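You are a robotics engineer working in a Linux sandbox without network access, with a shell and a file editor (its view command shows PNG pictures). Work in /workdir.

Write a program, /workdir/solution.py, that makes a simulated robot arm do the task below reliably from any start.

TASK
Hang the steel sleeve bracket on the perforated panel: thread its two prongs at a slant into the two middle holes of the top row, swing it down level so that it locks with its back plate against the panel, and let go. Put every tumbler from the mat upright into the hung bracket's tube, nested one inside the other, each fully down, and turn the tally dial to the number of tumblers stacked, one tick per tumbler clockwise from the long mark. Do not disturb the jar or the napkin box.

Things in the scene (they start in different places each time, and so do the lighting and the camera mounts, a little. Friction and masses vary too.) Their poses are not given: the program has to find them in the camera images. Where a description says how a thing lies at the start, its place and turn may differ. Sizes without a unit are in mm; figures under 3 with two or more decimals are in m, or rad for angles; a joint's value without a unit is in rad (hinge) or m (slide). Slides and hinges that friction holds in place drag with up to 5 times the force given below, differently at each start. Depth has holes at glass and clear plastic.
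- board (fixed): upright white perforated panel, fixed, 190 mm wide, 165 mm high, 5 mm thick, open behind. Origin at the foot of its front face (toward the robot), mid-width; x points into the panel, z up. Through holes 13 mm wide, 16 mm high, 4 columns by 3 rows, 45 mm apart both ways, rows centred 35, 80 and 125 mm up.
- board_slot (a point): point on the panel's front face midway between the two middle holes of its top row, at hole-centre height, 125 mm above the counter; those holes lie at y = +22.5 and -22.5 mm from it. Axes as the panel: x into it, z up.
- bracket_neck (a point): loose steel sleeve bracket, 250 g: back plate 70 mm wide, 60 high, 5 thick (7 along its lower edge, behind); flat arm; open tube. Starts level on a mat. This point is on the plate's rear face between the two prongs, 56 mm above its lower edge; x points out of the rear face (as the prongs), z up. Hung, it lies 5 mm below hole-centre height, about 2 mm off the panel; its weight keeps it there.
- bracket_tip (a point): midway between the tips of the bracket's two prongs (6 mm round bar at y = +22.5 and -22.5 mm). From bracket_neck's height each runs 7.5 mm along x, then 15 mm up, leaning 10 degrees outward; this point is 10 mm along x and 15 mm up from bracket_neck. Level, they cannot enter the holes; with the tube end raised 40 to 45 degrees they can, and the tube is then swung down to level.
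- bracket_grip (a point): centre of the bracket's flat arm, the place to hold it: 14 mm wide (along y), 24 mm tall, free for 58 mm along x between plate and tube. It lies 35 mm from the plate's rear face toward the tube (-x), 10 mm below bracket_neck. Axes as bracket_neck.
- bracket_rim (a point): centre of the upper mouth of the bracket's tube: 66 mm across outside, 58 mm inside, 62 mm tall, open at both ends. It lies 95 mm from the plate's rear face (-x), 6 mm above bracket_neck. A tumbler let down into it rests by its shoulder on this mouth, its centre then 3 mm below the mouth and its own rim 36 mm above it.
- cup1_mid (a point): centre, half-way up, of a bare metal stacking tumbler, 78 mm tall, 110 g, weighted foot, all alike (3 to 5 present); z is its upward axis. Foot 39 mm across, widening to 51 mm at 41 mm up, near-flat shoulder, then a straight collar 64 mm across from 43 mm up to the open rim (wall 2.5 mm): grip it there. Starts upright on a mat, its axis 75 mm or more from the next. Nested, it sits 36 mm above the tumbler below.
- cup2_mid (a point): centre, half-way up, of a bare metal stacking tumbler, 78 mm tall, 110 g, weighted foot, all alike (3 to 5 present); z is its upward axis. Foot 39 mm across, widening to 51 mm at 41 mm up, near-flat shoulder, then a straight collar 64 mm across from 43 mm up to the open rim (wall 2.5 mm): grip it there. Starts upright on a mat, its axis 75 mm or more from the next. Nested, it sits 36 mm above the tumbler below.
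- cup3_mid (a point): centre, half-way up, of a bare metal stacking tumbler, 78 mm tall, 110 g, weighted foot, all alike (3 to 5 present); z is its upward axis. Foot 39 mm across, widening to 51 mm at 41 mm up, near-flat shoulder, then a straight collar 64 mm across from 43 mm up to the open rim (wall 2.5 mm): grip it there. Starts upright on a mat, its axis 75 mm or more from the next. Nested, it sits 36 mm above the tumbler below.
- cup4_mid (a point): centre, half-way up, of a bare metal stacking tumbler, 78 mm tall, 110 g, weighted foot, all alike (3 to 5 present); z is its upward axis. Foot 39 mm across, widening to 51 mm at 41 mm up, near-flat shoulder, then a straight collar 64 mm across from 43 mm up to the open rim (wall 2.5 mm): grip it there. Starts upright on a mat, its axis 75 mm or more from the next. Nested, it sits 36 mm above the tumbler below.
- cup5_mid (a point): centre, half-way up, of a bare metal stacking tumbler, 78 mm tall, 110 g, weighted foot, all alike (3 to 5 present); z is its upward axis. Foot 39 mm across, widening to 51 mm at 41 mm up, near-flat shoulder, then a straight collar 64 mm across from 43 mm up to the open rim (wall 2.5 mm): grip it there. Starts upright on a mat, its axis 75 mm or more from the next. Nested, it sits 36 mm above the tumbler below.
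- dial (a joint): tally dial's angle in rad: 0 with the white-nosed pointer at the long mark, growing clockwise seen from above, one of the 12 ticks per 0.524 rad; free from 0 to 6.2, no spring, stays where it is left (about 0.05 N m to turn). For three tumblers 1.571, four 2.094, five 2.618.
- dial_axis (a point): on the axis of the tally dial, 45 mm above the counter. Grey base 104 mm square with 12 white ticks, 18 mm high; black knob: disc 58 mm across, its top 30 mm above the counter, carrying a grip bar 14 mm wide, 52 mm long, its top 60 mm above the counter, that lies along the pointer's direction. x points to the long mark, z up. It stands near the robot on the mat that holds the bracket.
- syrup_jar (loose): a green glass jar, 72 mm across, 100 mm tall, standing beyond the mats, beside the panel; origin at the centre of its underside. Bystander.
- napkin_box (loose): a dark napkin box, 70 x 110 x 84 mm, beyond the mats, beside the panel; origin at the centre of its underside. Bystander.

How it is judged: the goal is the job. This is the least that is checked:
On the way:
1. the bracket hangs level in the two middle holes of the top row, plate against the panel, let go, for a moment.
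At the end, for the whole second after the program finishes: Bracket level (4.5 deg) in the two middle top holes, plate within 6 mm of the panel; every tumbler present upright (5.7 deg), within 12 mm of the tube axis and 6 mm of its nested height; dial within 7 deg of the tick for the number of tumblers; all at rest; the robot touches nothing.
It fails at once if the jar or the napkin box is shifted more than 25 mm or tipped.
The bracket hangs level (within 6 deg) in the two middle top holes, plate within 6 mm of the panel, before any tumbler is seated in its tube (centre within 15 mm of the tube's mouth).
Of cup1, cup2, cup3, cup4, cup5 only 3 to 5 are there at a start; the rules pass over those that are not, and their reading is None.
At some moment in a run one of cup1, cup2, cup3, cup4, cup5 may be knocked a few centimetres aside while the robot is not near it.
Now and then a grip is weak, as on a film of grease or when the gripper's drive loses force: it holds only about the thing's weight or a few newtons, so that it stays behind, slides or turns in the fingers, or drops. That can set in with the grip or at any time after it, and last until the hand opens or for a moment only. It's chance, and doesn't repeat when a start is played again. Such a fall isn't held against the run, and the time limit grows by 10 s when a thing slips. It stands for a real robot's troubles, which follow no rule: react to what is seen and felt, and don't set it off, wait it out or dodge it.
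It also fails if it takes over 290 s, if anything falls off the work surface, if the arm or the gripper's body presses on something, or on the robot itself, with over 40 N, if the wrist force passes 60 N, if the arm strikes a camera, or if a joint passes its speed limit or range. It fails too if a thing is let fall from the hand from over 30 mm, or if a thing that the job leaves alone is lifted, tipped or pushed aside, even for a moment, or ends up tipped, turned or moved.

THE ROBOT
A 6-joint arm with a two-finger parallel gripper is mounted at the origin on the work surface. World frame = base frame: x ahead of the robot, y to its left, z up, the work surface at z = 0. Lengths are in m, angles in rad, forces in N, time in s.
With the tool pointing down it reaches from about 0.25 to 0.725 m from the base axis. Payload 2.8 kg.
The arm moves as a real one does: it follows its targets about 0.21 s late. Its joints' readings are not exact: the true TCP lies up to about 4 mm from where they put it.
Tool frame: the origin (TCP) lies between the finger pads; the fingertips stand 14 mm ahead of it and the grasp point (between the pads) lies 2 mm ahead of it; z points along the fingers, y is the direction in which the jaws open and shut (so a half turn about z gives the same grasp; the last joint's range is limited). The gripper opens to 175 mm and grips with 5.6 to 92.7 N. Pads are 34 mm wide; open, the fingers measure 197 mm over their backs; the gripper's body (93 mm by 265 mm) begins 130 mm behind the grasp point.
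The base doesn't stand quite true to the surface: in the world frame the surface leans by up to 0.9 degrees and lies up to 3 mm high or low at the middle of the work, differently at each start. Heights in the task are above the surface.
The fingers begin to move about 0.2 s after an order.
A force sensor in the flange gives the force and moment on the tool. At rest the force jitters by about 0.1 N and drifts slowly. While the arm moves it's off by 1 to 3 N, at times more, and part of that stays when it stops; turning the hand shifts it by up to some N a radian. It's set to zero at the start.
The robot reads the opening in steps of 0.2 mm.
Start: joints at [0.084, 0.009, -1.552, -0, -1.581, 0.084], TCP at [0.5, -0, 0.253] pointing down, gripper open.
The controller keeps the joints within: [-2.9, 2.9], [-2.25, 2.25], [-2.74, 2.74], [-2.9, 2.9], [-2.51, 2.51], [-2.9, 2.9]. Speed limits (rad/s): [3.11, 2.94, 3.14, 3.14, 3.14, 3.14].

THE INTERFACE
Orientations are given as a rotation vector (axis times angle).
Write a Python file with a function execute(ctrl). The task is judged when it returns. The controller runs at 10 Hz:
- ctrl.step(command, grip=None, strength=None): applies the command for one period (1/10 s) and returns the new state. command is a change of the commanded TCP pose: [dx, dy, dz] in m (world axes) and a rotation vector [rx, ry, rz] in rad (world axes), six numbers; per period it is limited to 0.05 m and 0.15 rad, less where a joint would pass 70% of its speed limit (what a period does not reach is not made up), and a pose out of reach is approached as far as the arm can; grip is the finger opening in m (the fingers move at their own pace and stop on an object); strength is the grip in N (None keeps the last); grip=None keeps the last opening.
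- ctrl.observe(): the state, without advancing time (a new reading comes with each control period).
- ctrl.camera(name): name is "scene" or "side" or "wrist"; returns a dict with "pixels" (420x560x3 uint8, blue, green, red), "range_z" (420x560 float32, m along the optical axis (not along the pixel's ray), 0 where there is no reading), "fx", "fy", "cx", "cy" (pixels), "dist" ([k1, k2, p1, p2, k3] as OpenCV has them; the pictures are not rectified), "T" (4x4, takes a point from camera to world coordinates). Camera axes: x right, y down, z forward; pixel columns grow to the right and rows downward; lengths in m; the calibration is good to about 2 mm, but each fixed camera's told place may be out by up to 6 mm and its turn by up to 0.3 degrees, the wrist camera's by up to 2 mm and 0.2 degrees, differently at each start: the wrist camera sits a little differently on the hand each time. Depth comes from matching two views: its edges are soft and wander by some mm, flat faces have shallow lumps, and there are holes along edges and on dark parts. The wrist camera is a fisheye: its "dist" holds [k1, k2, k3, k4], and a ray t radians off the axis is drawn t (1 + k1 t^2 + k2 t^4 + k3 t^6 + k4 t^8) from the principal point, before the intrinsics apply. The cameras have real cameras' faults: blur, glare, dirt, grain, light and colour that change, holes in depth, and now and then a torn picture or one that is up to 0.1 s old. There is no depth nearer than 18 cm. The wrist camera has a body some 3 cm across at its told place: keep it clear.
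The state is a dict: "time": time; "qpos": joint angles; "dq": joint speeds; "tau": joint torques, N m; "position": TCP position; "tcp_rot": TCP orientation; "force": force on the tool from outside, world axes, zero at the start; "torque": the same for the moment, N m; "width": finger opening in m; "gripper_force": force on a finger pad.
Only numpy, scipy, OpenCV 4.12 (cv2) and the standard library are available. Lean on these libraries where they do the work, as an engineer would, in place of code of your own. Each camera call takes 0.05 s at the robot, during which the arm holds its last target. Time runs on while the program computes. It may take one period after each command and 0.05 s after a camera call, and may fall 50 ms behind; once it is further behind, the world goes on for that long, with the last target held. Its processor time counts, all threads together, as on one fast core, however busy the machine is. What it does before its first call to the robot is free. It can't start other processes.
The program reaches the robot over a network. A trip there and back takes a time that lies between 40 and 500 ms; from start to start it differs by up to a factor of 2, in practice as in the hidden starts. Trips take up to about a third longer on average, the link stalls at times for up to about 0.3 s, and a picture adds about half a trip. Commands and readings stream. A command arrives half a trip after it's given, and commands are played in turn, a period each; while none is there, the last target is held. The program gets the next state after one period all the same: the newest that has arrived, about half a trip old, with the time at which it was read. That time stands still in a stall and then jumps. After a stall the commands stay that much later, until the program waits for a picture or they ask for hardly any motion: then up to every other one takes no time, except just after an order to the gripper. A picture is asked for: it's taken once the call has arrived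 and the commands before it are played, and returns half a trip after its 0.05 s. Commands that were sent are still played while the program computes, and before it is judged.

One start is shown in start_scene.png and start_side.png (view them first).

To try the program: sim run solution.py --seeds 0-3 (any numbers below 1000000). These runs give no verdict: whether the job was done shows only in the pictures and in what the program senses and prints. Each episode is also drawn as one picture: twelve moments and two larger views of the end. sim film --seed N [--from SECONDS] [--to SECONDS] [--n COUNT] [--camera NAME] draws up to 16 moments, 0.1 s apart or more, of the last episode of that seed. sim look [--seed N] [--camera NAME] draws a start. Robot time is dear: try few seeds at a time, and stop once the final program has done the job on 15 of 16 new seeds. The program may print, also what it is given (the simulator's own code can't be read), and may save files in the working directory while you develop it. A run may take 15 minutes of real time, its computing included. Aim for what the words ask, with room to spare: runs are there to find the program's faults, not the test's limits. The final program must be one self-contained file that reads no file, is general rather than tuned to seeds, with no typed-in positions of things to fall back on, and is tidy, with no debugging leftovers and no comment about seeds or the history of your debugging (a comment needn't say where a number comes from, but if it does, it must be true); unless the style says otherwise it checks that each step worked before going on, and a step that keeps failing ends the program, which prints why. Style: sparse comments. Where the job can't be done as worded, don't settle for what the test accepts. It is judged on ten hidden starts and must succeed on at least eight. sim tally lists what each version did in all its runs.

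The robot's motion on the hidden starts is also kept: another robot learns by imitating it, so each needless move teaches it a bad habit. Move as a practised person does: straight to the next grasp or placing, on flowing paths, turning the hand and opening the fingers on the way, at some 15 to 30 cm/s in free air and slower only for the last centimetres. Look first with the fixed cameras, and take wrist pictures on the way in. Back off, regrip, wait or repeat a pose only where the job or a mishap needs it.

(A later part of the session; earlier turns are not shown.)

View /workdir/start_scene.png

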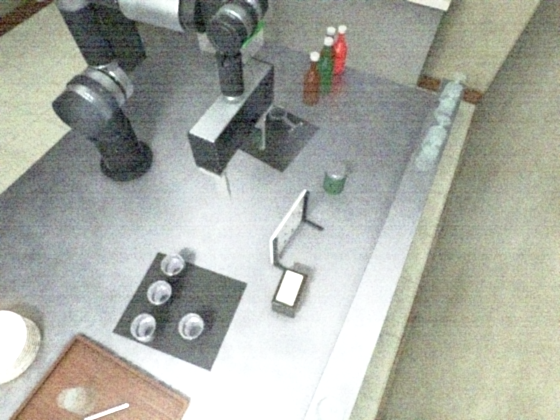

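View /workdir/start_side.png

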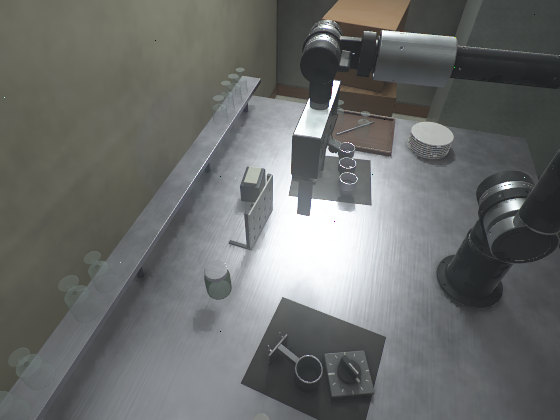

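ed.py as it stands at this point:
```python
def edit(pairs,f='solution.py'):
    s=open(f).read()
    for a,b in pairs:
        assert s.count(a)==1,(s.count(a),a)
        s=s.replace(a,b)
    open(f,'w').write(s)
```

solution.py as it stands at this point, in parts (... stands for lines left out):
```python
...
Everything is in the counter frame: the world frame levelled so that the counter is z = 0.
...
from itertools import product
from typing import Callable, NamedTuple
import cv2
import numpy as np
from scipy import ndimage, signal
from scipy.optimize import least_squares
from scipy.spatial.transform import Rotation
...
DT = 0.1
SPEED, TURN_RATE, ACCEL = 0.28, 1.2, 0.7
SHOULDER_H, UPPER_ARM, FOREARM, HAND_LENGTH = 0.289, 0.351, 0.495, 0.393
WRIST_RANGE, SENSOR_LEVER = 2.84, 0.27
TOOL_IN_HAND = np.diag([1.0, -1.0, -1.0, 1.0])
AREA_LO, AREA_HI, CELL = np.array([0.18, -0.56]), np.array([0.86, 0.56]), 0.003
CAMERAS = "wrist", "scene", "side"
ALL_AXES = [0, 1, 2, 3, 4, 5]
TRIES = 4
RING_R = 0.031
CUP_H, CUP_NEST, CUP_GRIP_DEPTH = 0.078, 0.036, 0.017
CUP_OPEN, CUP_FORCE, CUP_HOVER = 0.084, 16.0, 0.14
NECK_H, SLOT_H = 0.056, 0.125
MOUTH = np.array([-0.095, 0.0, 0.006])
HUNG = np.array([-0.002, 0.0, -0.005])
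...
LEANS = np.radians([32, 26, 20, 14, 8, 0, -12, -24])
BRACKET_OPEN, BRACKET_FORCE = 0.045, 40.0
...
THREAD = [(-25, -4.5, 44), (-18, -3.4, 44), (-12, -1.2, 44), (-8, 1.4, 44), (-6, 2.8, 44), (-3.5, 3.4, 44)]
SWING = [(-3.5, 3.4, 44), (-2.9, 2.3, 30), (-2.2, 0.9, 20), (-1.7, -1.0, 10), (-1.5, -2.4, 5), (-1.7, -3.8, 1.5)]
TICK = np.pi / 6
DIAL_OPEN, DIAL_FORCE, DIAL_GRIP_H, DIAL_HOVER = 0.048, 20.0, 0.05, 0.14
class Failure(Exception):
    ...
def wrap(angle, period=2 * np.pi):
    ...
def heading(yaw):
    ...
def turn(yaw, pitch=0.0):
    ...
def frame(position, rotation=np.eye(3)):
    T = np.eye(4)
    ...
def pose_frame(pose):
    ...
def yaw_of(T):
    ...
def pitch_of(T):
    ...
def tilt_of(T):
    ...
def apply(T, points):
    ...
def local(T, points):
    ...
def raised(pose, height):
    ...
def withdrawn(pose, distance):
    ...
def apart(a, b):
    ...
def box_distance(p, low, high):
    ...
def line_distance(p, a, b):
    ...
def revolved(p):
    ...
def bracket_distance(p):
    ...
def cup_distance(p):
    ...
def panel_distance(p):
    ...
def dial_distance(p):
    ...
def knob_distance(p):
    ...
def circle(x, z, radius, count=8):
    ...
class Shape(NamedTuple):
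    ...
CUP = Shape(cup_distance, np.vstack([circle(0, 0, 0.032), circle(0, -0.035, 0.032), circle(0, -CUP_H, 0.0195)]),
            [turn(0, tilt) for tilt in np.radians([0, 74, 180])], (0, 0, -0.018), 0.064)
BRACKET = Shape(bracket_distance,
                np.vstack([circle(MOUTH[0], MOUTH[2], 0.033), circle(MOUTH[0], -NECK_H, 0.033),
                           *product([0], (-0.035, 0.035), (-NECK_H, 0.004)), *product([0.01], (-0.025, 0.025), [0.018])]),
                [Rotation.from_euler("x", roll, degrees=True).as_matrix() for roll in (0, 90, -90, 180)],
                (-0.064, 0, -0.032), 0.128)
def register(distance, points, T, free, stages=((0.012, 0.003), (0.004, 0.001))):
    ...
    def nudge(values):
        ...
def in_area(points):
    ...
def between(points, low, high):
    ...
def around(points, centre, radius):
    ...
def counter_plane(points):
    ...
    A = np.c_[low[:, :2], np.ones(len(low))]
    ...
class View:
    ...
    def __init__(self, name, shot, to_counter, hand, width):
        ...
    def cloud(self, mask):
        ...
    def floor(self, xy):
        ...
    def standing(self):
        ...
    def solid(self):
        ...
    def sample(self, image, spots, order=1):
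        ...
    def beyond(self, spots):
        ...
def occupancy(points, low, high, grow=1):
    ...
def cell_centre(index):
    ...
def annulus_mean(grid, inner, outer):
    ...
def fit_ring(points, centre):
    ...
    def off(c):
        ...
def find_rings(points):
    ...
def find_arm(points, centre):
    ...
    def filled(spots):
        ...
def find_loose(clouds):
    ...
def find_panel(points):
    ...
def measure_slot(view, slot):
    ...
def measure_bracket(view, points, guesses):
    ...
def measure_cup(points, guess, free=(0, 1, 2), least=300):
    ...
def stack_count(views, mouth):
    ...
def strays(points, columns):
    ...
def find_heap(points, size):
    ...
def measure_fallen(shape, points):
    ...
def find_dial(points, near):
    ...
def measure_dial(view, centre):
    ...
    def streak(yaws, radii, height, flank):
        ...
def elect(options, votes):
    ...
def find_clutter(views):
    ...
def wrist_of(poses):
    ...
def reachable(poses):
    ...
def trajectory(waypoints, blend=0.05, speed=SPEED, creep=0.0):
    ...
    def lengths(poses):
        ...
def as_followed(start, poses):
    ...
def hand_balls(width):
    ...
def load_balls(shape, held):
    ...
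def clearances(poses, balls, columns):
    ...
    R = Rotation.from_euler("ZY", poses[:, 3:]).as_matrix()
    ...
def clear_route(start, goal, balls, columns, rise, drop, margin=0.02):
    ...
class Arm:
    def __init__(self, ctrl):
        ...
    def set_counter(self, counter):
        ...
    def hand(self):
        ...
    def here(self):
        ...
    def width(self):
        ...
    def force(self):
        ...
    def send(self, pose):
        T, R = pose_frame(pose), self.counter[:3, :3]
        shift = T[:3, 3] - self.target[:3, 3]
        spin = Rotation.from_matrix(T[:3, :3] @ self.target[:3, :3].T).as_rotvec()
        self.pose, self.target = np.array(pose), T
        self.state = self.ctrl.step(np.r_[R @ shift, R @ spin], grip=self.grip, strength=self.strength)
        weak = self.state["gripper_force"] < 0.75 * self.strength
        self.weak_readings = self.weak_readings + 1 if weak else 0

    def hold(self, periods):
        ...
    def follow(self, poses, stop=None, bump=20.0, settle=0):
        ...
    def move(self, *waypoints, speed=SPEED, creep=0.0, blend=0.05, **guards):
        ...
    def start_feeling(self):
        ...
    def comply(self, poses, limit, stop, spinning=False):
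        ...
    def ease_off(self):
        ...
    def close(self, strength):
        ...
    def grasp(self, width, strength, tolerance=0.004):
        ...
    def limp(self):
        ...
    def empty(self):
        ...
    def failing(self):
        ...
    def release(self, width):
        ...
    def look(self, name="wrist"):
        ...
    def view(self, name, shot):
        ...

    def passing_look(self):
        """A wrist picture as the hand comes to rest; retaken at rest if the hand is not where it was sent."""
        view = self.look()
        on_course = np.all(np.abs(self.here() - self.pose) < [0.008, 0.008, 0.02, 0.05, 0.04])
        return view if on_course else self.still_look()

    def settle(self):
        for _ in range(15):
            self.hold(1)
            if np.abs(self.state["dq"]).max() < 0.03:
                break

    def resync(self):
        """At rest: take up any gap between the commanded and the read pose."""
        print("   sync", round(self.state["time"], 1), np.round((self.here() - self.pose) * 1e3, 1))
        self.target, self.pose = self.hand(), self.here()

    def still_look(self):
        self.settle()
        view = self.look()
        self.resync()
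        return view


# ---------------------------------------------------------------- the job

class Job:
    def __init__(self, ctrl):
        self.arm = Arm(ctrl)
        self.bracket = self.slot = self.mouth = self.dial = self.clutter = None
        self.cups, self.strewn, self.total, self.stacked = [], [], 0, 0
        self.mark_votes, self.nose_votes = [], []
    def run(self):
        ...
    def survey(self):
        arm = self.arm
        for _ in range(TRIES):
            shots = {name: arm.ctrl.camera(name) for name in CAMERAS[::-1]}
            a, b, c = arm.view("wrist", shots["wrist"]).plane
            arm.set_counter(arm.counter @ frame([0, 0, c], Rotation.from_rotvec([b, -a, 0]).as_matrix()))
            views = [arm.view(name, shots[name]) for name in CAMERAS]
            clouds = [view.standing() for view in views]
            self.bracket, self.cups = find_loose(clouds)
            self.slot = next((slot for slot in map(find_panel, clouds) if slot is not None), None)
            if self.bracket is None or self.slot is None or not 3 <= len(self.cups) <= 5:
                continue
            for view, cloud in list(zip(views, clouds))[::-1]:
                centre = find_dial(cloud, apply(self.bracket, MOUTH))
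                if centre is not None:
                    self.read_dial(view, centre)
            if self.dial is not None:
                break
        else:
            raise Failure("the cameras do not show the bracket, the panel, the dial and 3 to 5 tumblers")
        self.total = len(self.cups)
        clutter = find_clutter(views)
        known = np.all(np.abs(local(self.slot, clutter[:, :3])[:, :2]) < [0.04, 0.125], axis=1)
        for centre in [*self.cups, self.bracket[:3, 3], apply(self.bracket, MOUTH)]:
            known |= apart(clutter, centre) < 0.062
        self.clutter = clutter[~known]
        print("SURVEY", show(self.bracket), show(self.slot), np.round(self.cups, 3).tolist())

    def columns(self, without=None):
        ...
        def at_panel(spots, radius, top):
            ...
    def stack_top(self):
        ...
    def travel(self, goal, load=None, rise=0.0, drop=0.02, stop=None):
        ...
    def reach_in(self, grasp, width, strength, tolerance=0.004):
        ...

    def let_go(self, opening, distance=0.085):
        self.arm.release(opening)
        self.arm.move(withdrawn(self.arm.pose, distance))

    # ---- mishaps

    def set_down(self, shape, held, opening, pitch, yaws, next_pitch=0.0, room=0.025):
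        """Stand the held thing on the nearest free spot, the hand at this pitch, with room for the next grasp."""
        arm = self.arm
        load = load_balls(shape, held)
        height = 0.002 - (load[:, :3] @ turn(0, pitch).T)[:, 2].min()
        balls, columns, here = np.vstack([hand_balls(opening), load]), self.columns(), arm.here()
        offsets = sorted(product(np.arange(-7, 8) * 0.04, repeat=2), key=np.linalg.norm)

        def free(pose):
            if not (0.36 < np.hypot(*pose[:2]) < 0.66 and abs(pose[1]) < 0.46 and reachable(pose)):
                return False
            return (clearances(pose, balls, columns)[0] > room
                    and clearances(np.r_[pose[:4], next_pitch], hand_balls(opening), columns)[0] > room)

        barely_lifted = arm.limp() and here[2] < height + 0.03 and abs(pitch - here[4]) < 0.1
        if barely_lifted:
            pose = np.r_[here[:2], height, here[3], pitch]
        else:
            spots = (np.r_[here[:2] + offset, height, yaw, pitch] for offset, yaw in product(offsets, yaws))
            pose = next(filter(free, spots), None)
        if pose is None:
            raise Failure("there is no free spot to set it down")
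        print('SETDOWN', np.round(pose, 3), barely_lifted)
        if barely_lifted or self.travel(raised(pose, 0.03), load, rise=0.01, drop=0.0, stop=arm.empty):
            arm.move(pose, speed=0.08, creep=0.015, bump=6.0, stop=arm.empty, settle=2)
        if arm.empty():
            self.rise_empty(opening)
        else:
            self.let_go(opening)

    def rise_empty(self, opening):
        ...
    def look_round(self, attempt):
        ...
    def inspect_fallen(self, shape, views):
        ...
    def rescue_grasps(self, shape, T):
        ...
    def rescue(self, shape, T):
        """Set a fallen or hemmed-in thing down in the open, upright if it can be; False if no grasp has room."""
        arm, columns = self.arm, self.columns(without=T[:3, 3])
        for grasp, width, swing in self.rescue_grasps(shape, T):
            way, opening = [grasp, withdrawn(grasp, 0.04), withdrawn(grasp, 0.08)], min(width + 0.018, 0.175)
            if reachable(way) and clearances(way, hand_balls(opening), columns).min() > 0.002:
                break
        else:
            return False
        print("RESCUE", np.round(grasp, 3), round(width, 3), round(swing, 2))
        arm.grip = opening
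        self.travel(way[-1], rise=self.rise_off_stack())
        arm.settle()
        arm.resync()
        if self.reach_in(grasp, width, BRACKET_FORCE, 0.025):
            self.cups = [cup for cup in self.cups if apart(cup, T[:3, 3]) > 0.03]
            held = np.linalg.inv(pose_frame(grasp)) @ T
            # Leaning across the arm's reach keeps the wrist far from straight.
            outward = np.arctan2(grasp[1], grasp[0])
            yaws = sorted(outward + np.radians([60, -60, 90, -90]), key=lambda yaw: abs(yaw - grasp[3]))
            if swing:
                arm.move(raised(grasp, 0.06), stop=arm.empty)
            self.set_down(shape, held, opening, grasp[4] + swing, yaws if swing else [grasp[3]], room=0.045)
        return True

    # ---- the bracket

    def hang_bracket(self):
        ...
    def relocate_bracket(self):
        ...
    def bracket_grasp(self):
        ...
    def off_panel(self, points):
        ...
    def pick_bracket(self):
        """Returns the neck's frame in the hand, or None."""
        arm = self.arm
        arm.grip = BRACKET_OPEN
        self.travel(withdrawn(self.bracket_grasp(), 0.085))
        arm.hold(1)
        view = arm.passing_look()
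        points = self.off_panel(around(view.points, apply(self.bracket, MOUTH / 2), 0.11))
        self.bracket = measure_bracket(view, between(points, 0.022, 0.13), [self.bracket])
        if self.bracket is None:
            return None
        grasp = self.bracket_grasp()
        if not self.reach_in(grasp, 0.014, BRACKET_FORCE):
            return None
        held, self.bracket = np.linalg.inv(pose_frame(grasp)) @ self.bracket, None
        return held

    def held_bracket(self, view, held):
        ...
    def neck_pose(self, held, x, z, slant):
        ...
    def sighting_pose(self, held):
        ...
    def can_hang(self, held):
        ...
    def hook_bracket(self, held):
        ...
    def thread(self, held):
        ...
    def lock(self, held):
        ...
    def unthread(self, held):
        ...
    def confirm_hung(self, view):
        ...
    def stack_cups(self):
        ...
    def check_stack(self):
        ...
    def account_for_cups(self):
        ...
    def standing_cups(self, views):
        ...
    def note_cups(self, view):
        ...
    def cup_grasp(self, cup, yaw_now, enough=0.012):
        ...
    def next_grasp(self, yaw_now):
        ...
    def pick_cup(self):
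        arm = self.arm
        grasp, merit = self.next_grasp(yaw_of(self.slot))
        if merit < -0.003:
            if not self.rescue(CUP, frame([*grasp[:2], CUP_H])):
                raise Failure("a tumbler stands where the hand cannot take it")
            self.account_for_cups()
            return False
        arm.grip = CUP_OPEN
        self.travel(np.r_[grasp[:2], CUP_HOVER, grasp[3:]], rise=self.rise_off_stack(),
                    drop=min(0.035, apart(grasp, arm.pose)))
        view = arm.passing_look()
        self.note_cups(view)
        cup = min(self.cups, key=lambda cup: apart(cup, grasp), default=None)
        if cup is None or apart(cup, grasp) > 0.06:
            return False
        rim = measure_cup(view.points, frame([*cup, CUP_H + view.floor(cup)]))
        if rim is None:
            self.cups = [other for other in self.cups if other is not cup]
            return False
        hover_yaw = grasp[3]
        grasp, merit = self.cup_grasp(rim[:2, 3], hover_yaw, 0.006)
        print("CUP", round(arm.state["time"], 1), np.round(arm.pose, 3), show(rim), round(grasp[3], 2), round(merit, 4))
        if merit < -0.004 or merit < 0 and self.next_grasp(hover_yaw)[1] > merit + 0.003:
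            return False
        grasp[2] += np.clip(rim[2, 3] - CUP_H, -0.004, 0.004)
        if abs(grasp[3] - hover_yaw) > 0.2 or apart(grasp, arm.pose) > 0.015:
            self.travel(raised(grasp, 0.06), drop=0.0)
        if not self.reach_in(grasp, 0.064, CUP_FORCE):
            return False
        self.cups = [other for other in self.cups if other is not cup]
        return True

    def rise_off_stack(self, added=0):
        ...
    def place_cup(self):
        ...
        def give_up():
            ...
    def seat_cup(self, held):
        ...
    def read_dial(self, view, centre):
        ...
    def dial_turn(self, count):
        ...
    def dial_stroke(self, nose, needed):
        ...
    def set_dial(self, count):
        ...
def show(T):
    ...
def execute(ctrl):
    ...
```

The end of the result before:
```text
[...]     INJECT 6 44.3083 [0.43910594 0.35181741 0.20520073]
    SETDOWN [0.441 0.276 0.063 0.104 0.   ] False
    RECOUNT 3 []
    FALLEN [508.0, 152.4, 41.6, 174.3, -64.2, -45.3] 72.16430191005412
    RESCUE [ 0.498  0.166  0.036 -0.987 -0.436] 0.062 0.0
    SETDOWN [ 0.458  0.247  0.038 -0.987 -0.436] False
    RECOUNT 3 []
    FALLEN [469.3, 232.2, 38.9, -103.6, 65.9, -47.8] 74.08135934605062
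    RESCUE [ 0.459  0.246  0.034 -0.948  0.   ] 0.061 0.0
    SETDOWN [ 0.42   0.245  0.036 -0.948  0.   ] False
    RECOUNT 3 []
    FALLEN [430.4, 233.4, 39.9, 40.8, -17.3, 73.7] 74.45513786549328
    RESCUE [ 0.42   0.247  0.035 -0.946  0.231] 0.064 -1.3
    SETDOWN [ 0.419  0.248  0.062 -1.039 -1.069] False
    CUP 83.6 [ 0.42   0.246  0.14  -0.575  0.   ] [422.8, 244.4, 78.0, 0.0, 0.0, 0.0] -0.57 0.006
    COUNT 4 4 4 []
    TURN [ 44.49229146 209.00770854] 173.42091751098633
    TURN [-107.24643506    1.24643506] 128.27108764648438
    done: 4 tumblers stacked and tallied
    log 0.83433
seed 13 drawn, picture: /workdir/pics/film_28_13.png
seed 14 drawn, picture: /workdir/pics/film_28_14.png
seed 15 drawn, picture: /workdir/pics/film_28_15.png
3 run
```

```bash
cd /workdir; sim film --seed 15 --from 48 --to 84 --n 16 --camera side
```

View /workdir/pics/film_28_15.png

```text
picture: /workdir/pics/part_3_15.png
```

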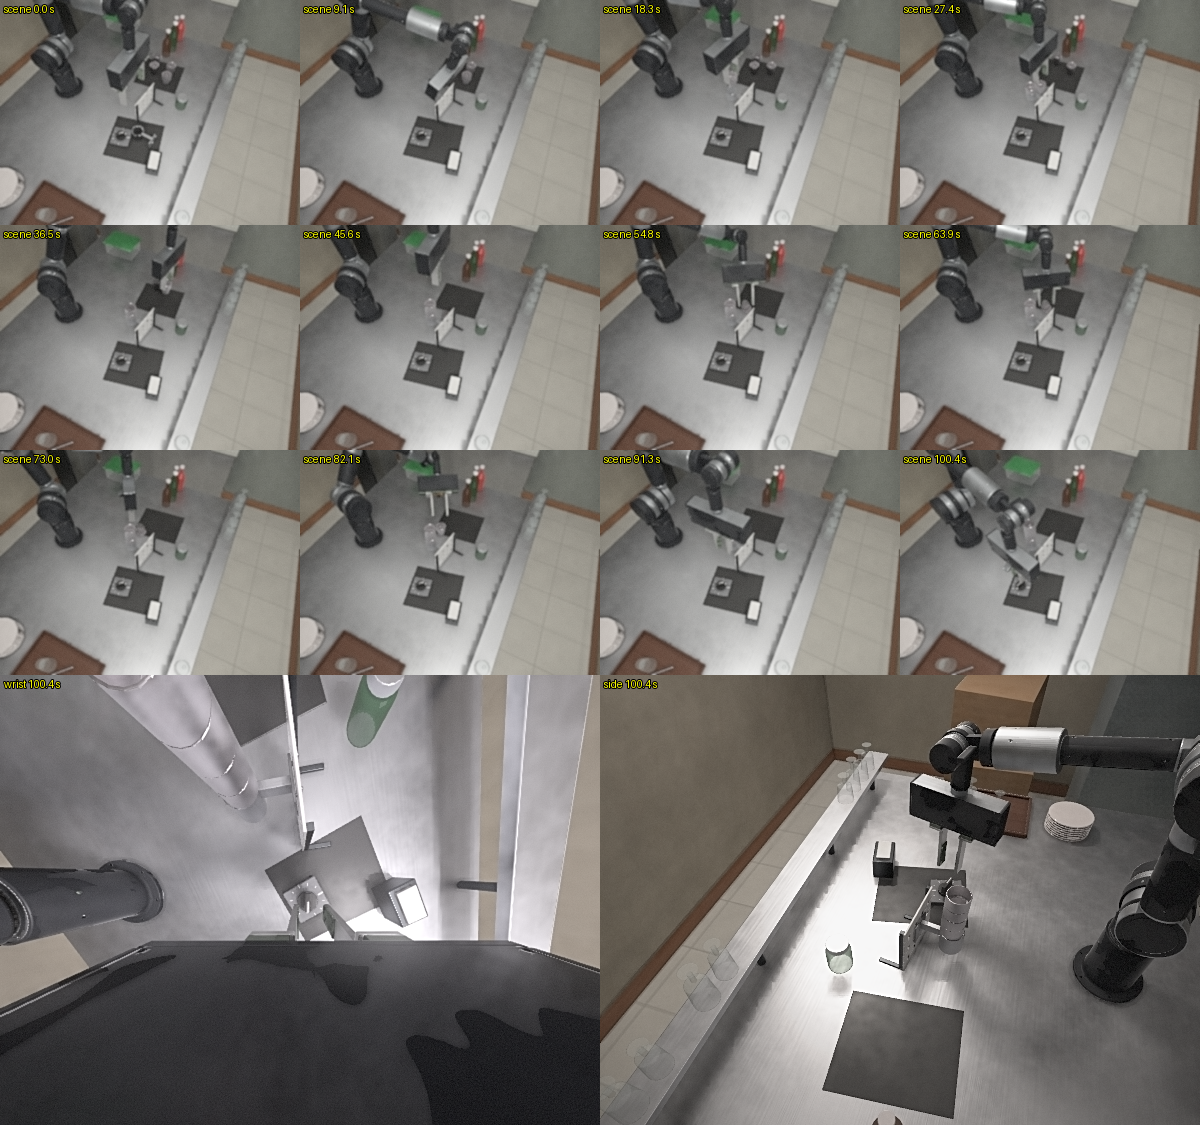

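```bash
cd /workdir; python3 - <<'E'
from ed import edit
edit([
("""    def settle(self):
        for _ in range(15):
            self.hold(1)
            if np.abs(self.state["dq"]).max() < 0.03:
                break

    def resync(self):
        \"\"\"At rest: take up any gap between the commanded and the read pose.\"\"\"
        print("   sync", round(self.state["time"], 1), np.round((self.here() - self.pose) * 1e3, 1))
        self.target, self.pose = self.hand(), self.here()

    def still_look(self):
        self.settle()
        view = self.look()
        self.resync()
        return view""","""    def still_look(self):
        \"\"\"A wrist picture at rest; also takes up any gap between the commanded and the read pose.\"\"\"
        self.hold(3)
        for _ in range(3 * TRIES):
            view = self.look()
            if np.abs(self.state["dq"]).max() < 0.02:
                print("   sync", _, round(self.state["time"], 1), np.round((self.here() - self.pose) * 1e3, 1))
                self.target, self.pose = self.hand(), self.here()
                return view
        raise Failure("the arm does not come to rest")"""),
("        arm.settle()\n        arm.resync()\n","        arm.passing_look()\n"),
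("""        self.state = self.ctrl.step(np.r_[R @ shift, R @ spin], grip=self.grip, strength=self.strength)
        weak = self.state["gripper_force"] < 0.75 * self.strength
        self.weak_readings = self.weak_readings + 1 if weak else 0
""","""        before = self.state["time"]
        self.state = self.ctrl.step(np.r_[R @ shift, R @ spin], grip=self.grip, strength=self.strength)
        if self.state["time"] > before:
            weak = self.state["gripper_force"] < 0.8 * self.strength
            self.weak_readings = self.weak_readings + 1 if weak else 0
"""),
("""        def free(pose):
""","""        def free(pose, room):
"""),
("""            spots = (np.r_[here[:2] + offset, height, yaw, pitch] for offset, yaw in product(offsets, yaws))
            pose = next(filter(free, spots), None)
""","""            spots = [np.r_[here[:2] + offset, height, yaw, pitch] for offset, yaw in product(offsets, yaws)]
            pose = next((spot for room in rooms for spot in spots if free(spot, room)), None)
"""),
("next_pitch=0.0, room=0.025):","next_pitch=0.0, rooms=(0.025,)):"),
("""            if swing:
                arm.move(raised(grasp, 0.06), stop=arm.empty)
            self.set_down(shape, held, opening, grasp[4] + swing, yaws if swing else [grasp[3]], room=0.045)
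""","""            if swing:
                arm.move(raised(grasp, 0.06), stop=arm.empty)
                self.set_down(shape, held, opening, grasp[4] + swing, yaws)
            else:
                self.set_down(shape, held, opening, grasp[4], [grasp[3]], rooms=(0.085, 0.05, 0.025))
"""),
("not 3 <= len(self.cups) <= 5:","not 1 <= len(self.cups) <= 5:"),
("self.total = len(self.cups)","self.total = max(len(self.cups), 3)"),
("the dial and 3 to 5 tumblers","the dial and the tumblers"),
])
E
cat > sv.py <<'E'

import io, contextlib
def execute(ctrl):
    j=Job(ctrl); b=io.StringIO()
    with contextlib.redirect_stdout(b):
        j.survey(); g=j.bracket_grasp(); held=np.linalg.inv(pose_frame(g))@j.bracket
        j.mouth=apply(j.slot@frame(HUNG),MOUTH); ch=j.can_hang(held); cups=list(j.cups); ms=[]
        n=[len(find_loose([j.arm.look(c).standing()])[1]) for c in CAMERAS]
        while j.cups:
            gr,m=j.next_grasp(yaw_of(j.slot)); ms.append(round(m*1e3)); j.cups=[c for c in j.cups if apart(c,gr)>.01]; j.stacked+=1
    d=j.dial_turn(0)
    print('R t%.1f'%j.arm.state['time'],'slot',np.round(j.slot[:2,3],2),'br',np.round(j.bracket[:2,3],2),round(np.degrees(yaw_of(j.bracket))),'lean',round(-np.degrees(g[4])),ch,'cups',len(cups),n,ms,'dial %.3f %.0f lead %.0f views %d'%(apart(j.dial['centre'],j.mouth),np.degrees(d[1]),d[2],len(j.mark_votes)//4),'caps',np.sum((j.clutter[:,3]>.15)&(j.clutter[:,1]>.5)&(j.clutter[:,1]<.61)),'tall',np.round(j.clutter[(j.clutter[:,3]>.125)&(abs(j.clutter[:,1])<.5)][:3,[0,1,3]],2).tolist())
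E
cat solution.py sv.py > dev.py; sim run dev.py --seeds 100-135 | grep -v -E 'peaks|printed|drawn' | sed 's/: ran.*//' | paste -s -d' \n'
```

```text
seed 100     R t1.4 slot [0.71 0.1 ] br [0.52 0.37] 34 lean 32 True cups 5 [5, 5, 4] [10, 12, 10, 12, 12] dial 0.355 259 lead 43 views 1 caps 6 tall []
seed 101     R t1.2 slot [0.72 0.03] br [0.51 0.29] 0 lean 32 True cups 3 [2, 3, 3] [11, 12, 12] dial 0.413 246 lead 37 views 1 caps 5 tall []
seed 102     R t1.2 slot [ 0.62 -0.03] br [ 0.56 -0.11] 24 lean 32 True cups 4 [4, 4, 4] [11, 11, 12, 12] dial 0.207 272 lead 68 views 2 caps 7 tall []
seed 103     R t1.6 slot [ 0.69 -0.12] br [ 0.61 -0.34] -4 lean 32 True cups 5 [5, 5, 5] [12, 12, 11, 12, 12] dial 0.277 290 lead 159 views 3 caps 8 tall []
seed 104     R t1.5 slot [ 0.59 -0.04] br [ 0.55 -0.3 ] -26 lean 32 True cups 4 [4, 4, 4] [12, 12, 11, 11] dial 0.274 279 lead 48 views 2 caps 10 tall []
seed 105     R t1.6 slot [ 0.72 -0.02] br [ 0.47 -0.38] -28 lean 32 True cups 4 [4, 4, 4] [12, 10, 12, 12] dial 0.424 305 lead 7 views 2 caps 7 tall []
seed 106     R t1.8 slot [ 0.64 -0.1 ] br [ 0.58 -0.3 ] -4 lean 32 True cups 5 [5, 5, 5] [10, 11, 11, 10, 11] dial 0.263 255 lead 43 views 2 caps 5 tall []
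seed 107     R t1.2 slot [ 0.68 -0.05] br [0.51 0.4 ] -2 lean 32 True cups 5 [2, 5, 4] [10, 10, 12, 10, 12] dial 0.466 320 lead 18 views 1 caps 8 tall []
seed 108     R t1.7 slot [ 0.5  -0.09] br [ 0.49 -0.39] -4 lean 32 True cups 4 [2, 2, 4] [11, 11, 12, 12] dial 0.279 257 lead 2 views 2 caps 9 tall []
seed 109     R t1.5 slot [ 0.52 -0.05] br [ 0.59 -0.29] -2 lean 32 True cups 3 [3, 2, 3] [12, 12, 9] dial 0.246 295 lead 51 views 2 caps 9 tall []
seed 110     R t1.3 slot [ 0.59 -0.07] br [ 0.6  -0.34] -28 lean 32 True cups 3 [3, 3, 3] [11, 12, 12] dial 0.269 245 lead 32 views 2 caps 6 tall []
seed 111     R t1.7 slot [0.65 0.07] br [ 0.65 -0.23] 26 lean 32 True cups 3 [1, 1, 3] [12, 12, 12] dial 0.406 312 lead 69 views 3 caps 5 tall []
seed 112     R t1.2 slot [0.69 0.05] br [ 0.65 -0.21] 32 lean 32 True cups 4 [4, 2, 4] [12, 10, 12, 11] dial 0.375 304 lead 47 views 3 caps 5 tall []
seed 113     R t1.3 slot [0.59 0.06] br [0.5  0.47] 36 lean 32 True cups 4 [4, 4, 2] [10, 12, 12, 12] dial 0.302 328 lead 28 views 1 caps 9 tall []
seed 114     R t1.3 slot [ 0.62 -0.03] br [0.51 0.41] 8 lean 32 True cups 5 [5, 5, 2] [12, 12, 12, 12, 12] dial 0.373 232 lead 4 views 1 caps 10 tall []
seed 115     R t1.6 slot [0.6  0.08] br [0.61 0.38] -12 lean 26 True cups 3 [3, 3, 1] [12, 11, 12] dial 0.287 297 lead 83 views 3 caps 9 tall []
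seed 116     R t1.3 slot [ 0.68 -0.15] br [ 0.6  -0.09] 8 lean 32 True cups 5 [5, 5, 5] [10, 12, 12, 12, 12] dial 0.155 267 lead 0 views 3 caps 10 tall []
seed 117     R t1.5 slot [ 0.7  -0.04] br [0.66 0.21] -6 lean 32 True cups 5 [5, 5, 1] [12, 11, 11, 12, 12] dial 0.337 323 lead 64 views 3 caps 6 tall []
seed 118     R t1.3 slot [0.65 0.  ] br [0.57 0.26] -4 lean 32 True cups 3 [3, 3, 0] [12, 10, 12] dial 0.296 289 lead 71 views 1 caps 10 tall []
seed 119     R t1.5 slot [ 0.68 -0.1 ] br [ 0.6  -0.35] -2 lean 32 True cups 3 [3, 3, 3] [12, 10, 12] dial 0.293 331 lead 26 views 2 caps 10 tall []
seed 120     R t1.4 slot [0.63 0.04] br [ 0.56 -0.22] 16 lean 32 True cups 3 [2, 3, 3] [11, 12, 12] dial 0.335 313 lead 51 views 2 caps 10 tall []
seed 121     R t1.8 slot [0.67 0.03] br [0.6  0.32] -4 lean 32 True cups 5 [3, 5, 3] [12, 10, 12, 12, 12] dial 0.363 197 lead 42 views 2 caps 9 tall []
seed 122     R t1.7 slot [ 0.67 -0.08] br [0.62 0.29] 6 lean 32 True cups 4 [4, 4, 3] [11, 10, 12, 12] dial 0.346 273 lead 103 views 2 caps 5 tall []
seed 123     R t1.4 slot [ 0.56 -0.01] br [0.63 0.31] -2 lean 32 True cups 5 [5, 5, 3] [12, 10, 10, 12, 12] dial 0.349 281 lead 53 views 3 caps 7 tall []
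seed 124     R t1.4 slot [ 0.6  -0.07] br [0.55 0.35] 32 lean 32 True cups 4 [4, 4, 2] [10, 10, 12, 12] dial 0.388 313 lead 24 views 1 caps 8 tall []
seed 125     R t1.6 slot [0.71 0.08] br [ 0.67 -0.19] 4 lean 32 True cups 5 [4, 5, 5] [10, 12, 12, 11, 12] dial 0.341 305 lead 135 views 3 caps 10 tall []
seed 126     R t1.5 slot [ 0.7  -0.07] br [ 0.52 -0.42] -28 lean 32 True cups 4 [4, 4, 4] [11, 10, 12, 12] dial 0.417 290 lead 11 views 2 caps 10 tall []
seed 127     R t1.2 slot [0.66 0.1 ] br [ 0.59 -0.32] -6 lean 32 True cups 3 [3, 3, 3] [12, 12, 11] dial 0.478 246 lead 11 views 2 caps 6 tall []
seed 128     R t1.4 slot [0.67 0.03] br [0.57 0.2 ] 2 lean 32 True cups 4 [4, 4, 1] [11, 12, 10, 12] dial 0.263 257 lead 52 views 1 caps 9 tall []
seed 129     R t1.2 slot [ 0.71 -0.02] br [ 0.5  -0.43] -18 lean 32 True cups 3 [1, 1, 3] [9, 10, 12] dial 0.362 296 lead 30 views 2 caps 4 tall []
seed 130     R t1.3 slot [ 0.7  -0.05] br [ 0.65 -0.3 ] 18 lean 32 True cups 3 [3, 2, 3] [11, 12, 12] dial 0.319 309 lead 43 views 3 caps 6 tall []
seed 131     R t1.5 slot [0.69 0.06] br [ 0.65 -0.21] 2 lean 32 True cups 5 [5, 5, 5] [6, 12, 11, 12, 12] dial 0.301 246 lead 42 views 2 caps 8 tall []
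seed 132     R t1.3 slot [ 0.7 -0. ] br [ 0.56 -0.18] 6 lean 32 True cups 4 [4, 4, 4] [10, 10, 12, 12] dial 0.308 302 lead 8 views 2 caps 8 tall []
seed 133     R t1.7 slot [ 0.71 -0.09] br [ 0.65 -0.16] 14 lean 32 True cups 5 [5, 5, 5] [10, 10, 9, 12, 12] dial 0.189 289 lead 110 views 3 caps 10 tall []
seed 134     R t1.6 slot [ 0.64 -0.04] br [ 0.67 -0.23] 0 lean 32 True cups 4 [4, 4, 4] [12, 11, 12, 12] dial 0.151 291 lead 38 views 2 caps 8 tall []
seed 135     R t1.5 slot [0.59 0.06] br [0.56 0.37] -14 lean 20 True cups 4 [2, 4, 4] [11, 10, 12, 12] dial 0.353 285 lead 50 views 1 caps 11 tall []
36 run
```

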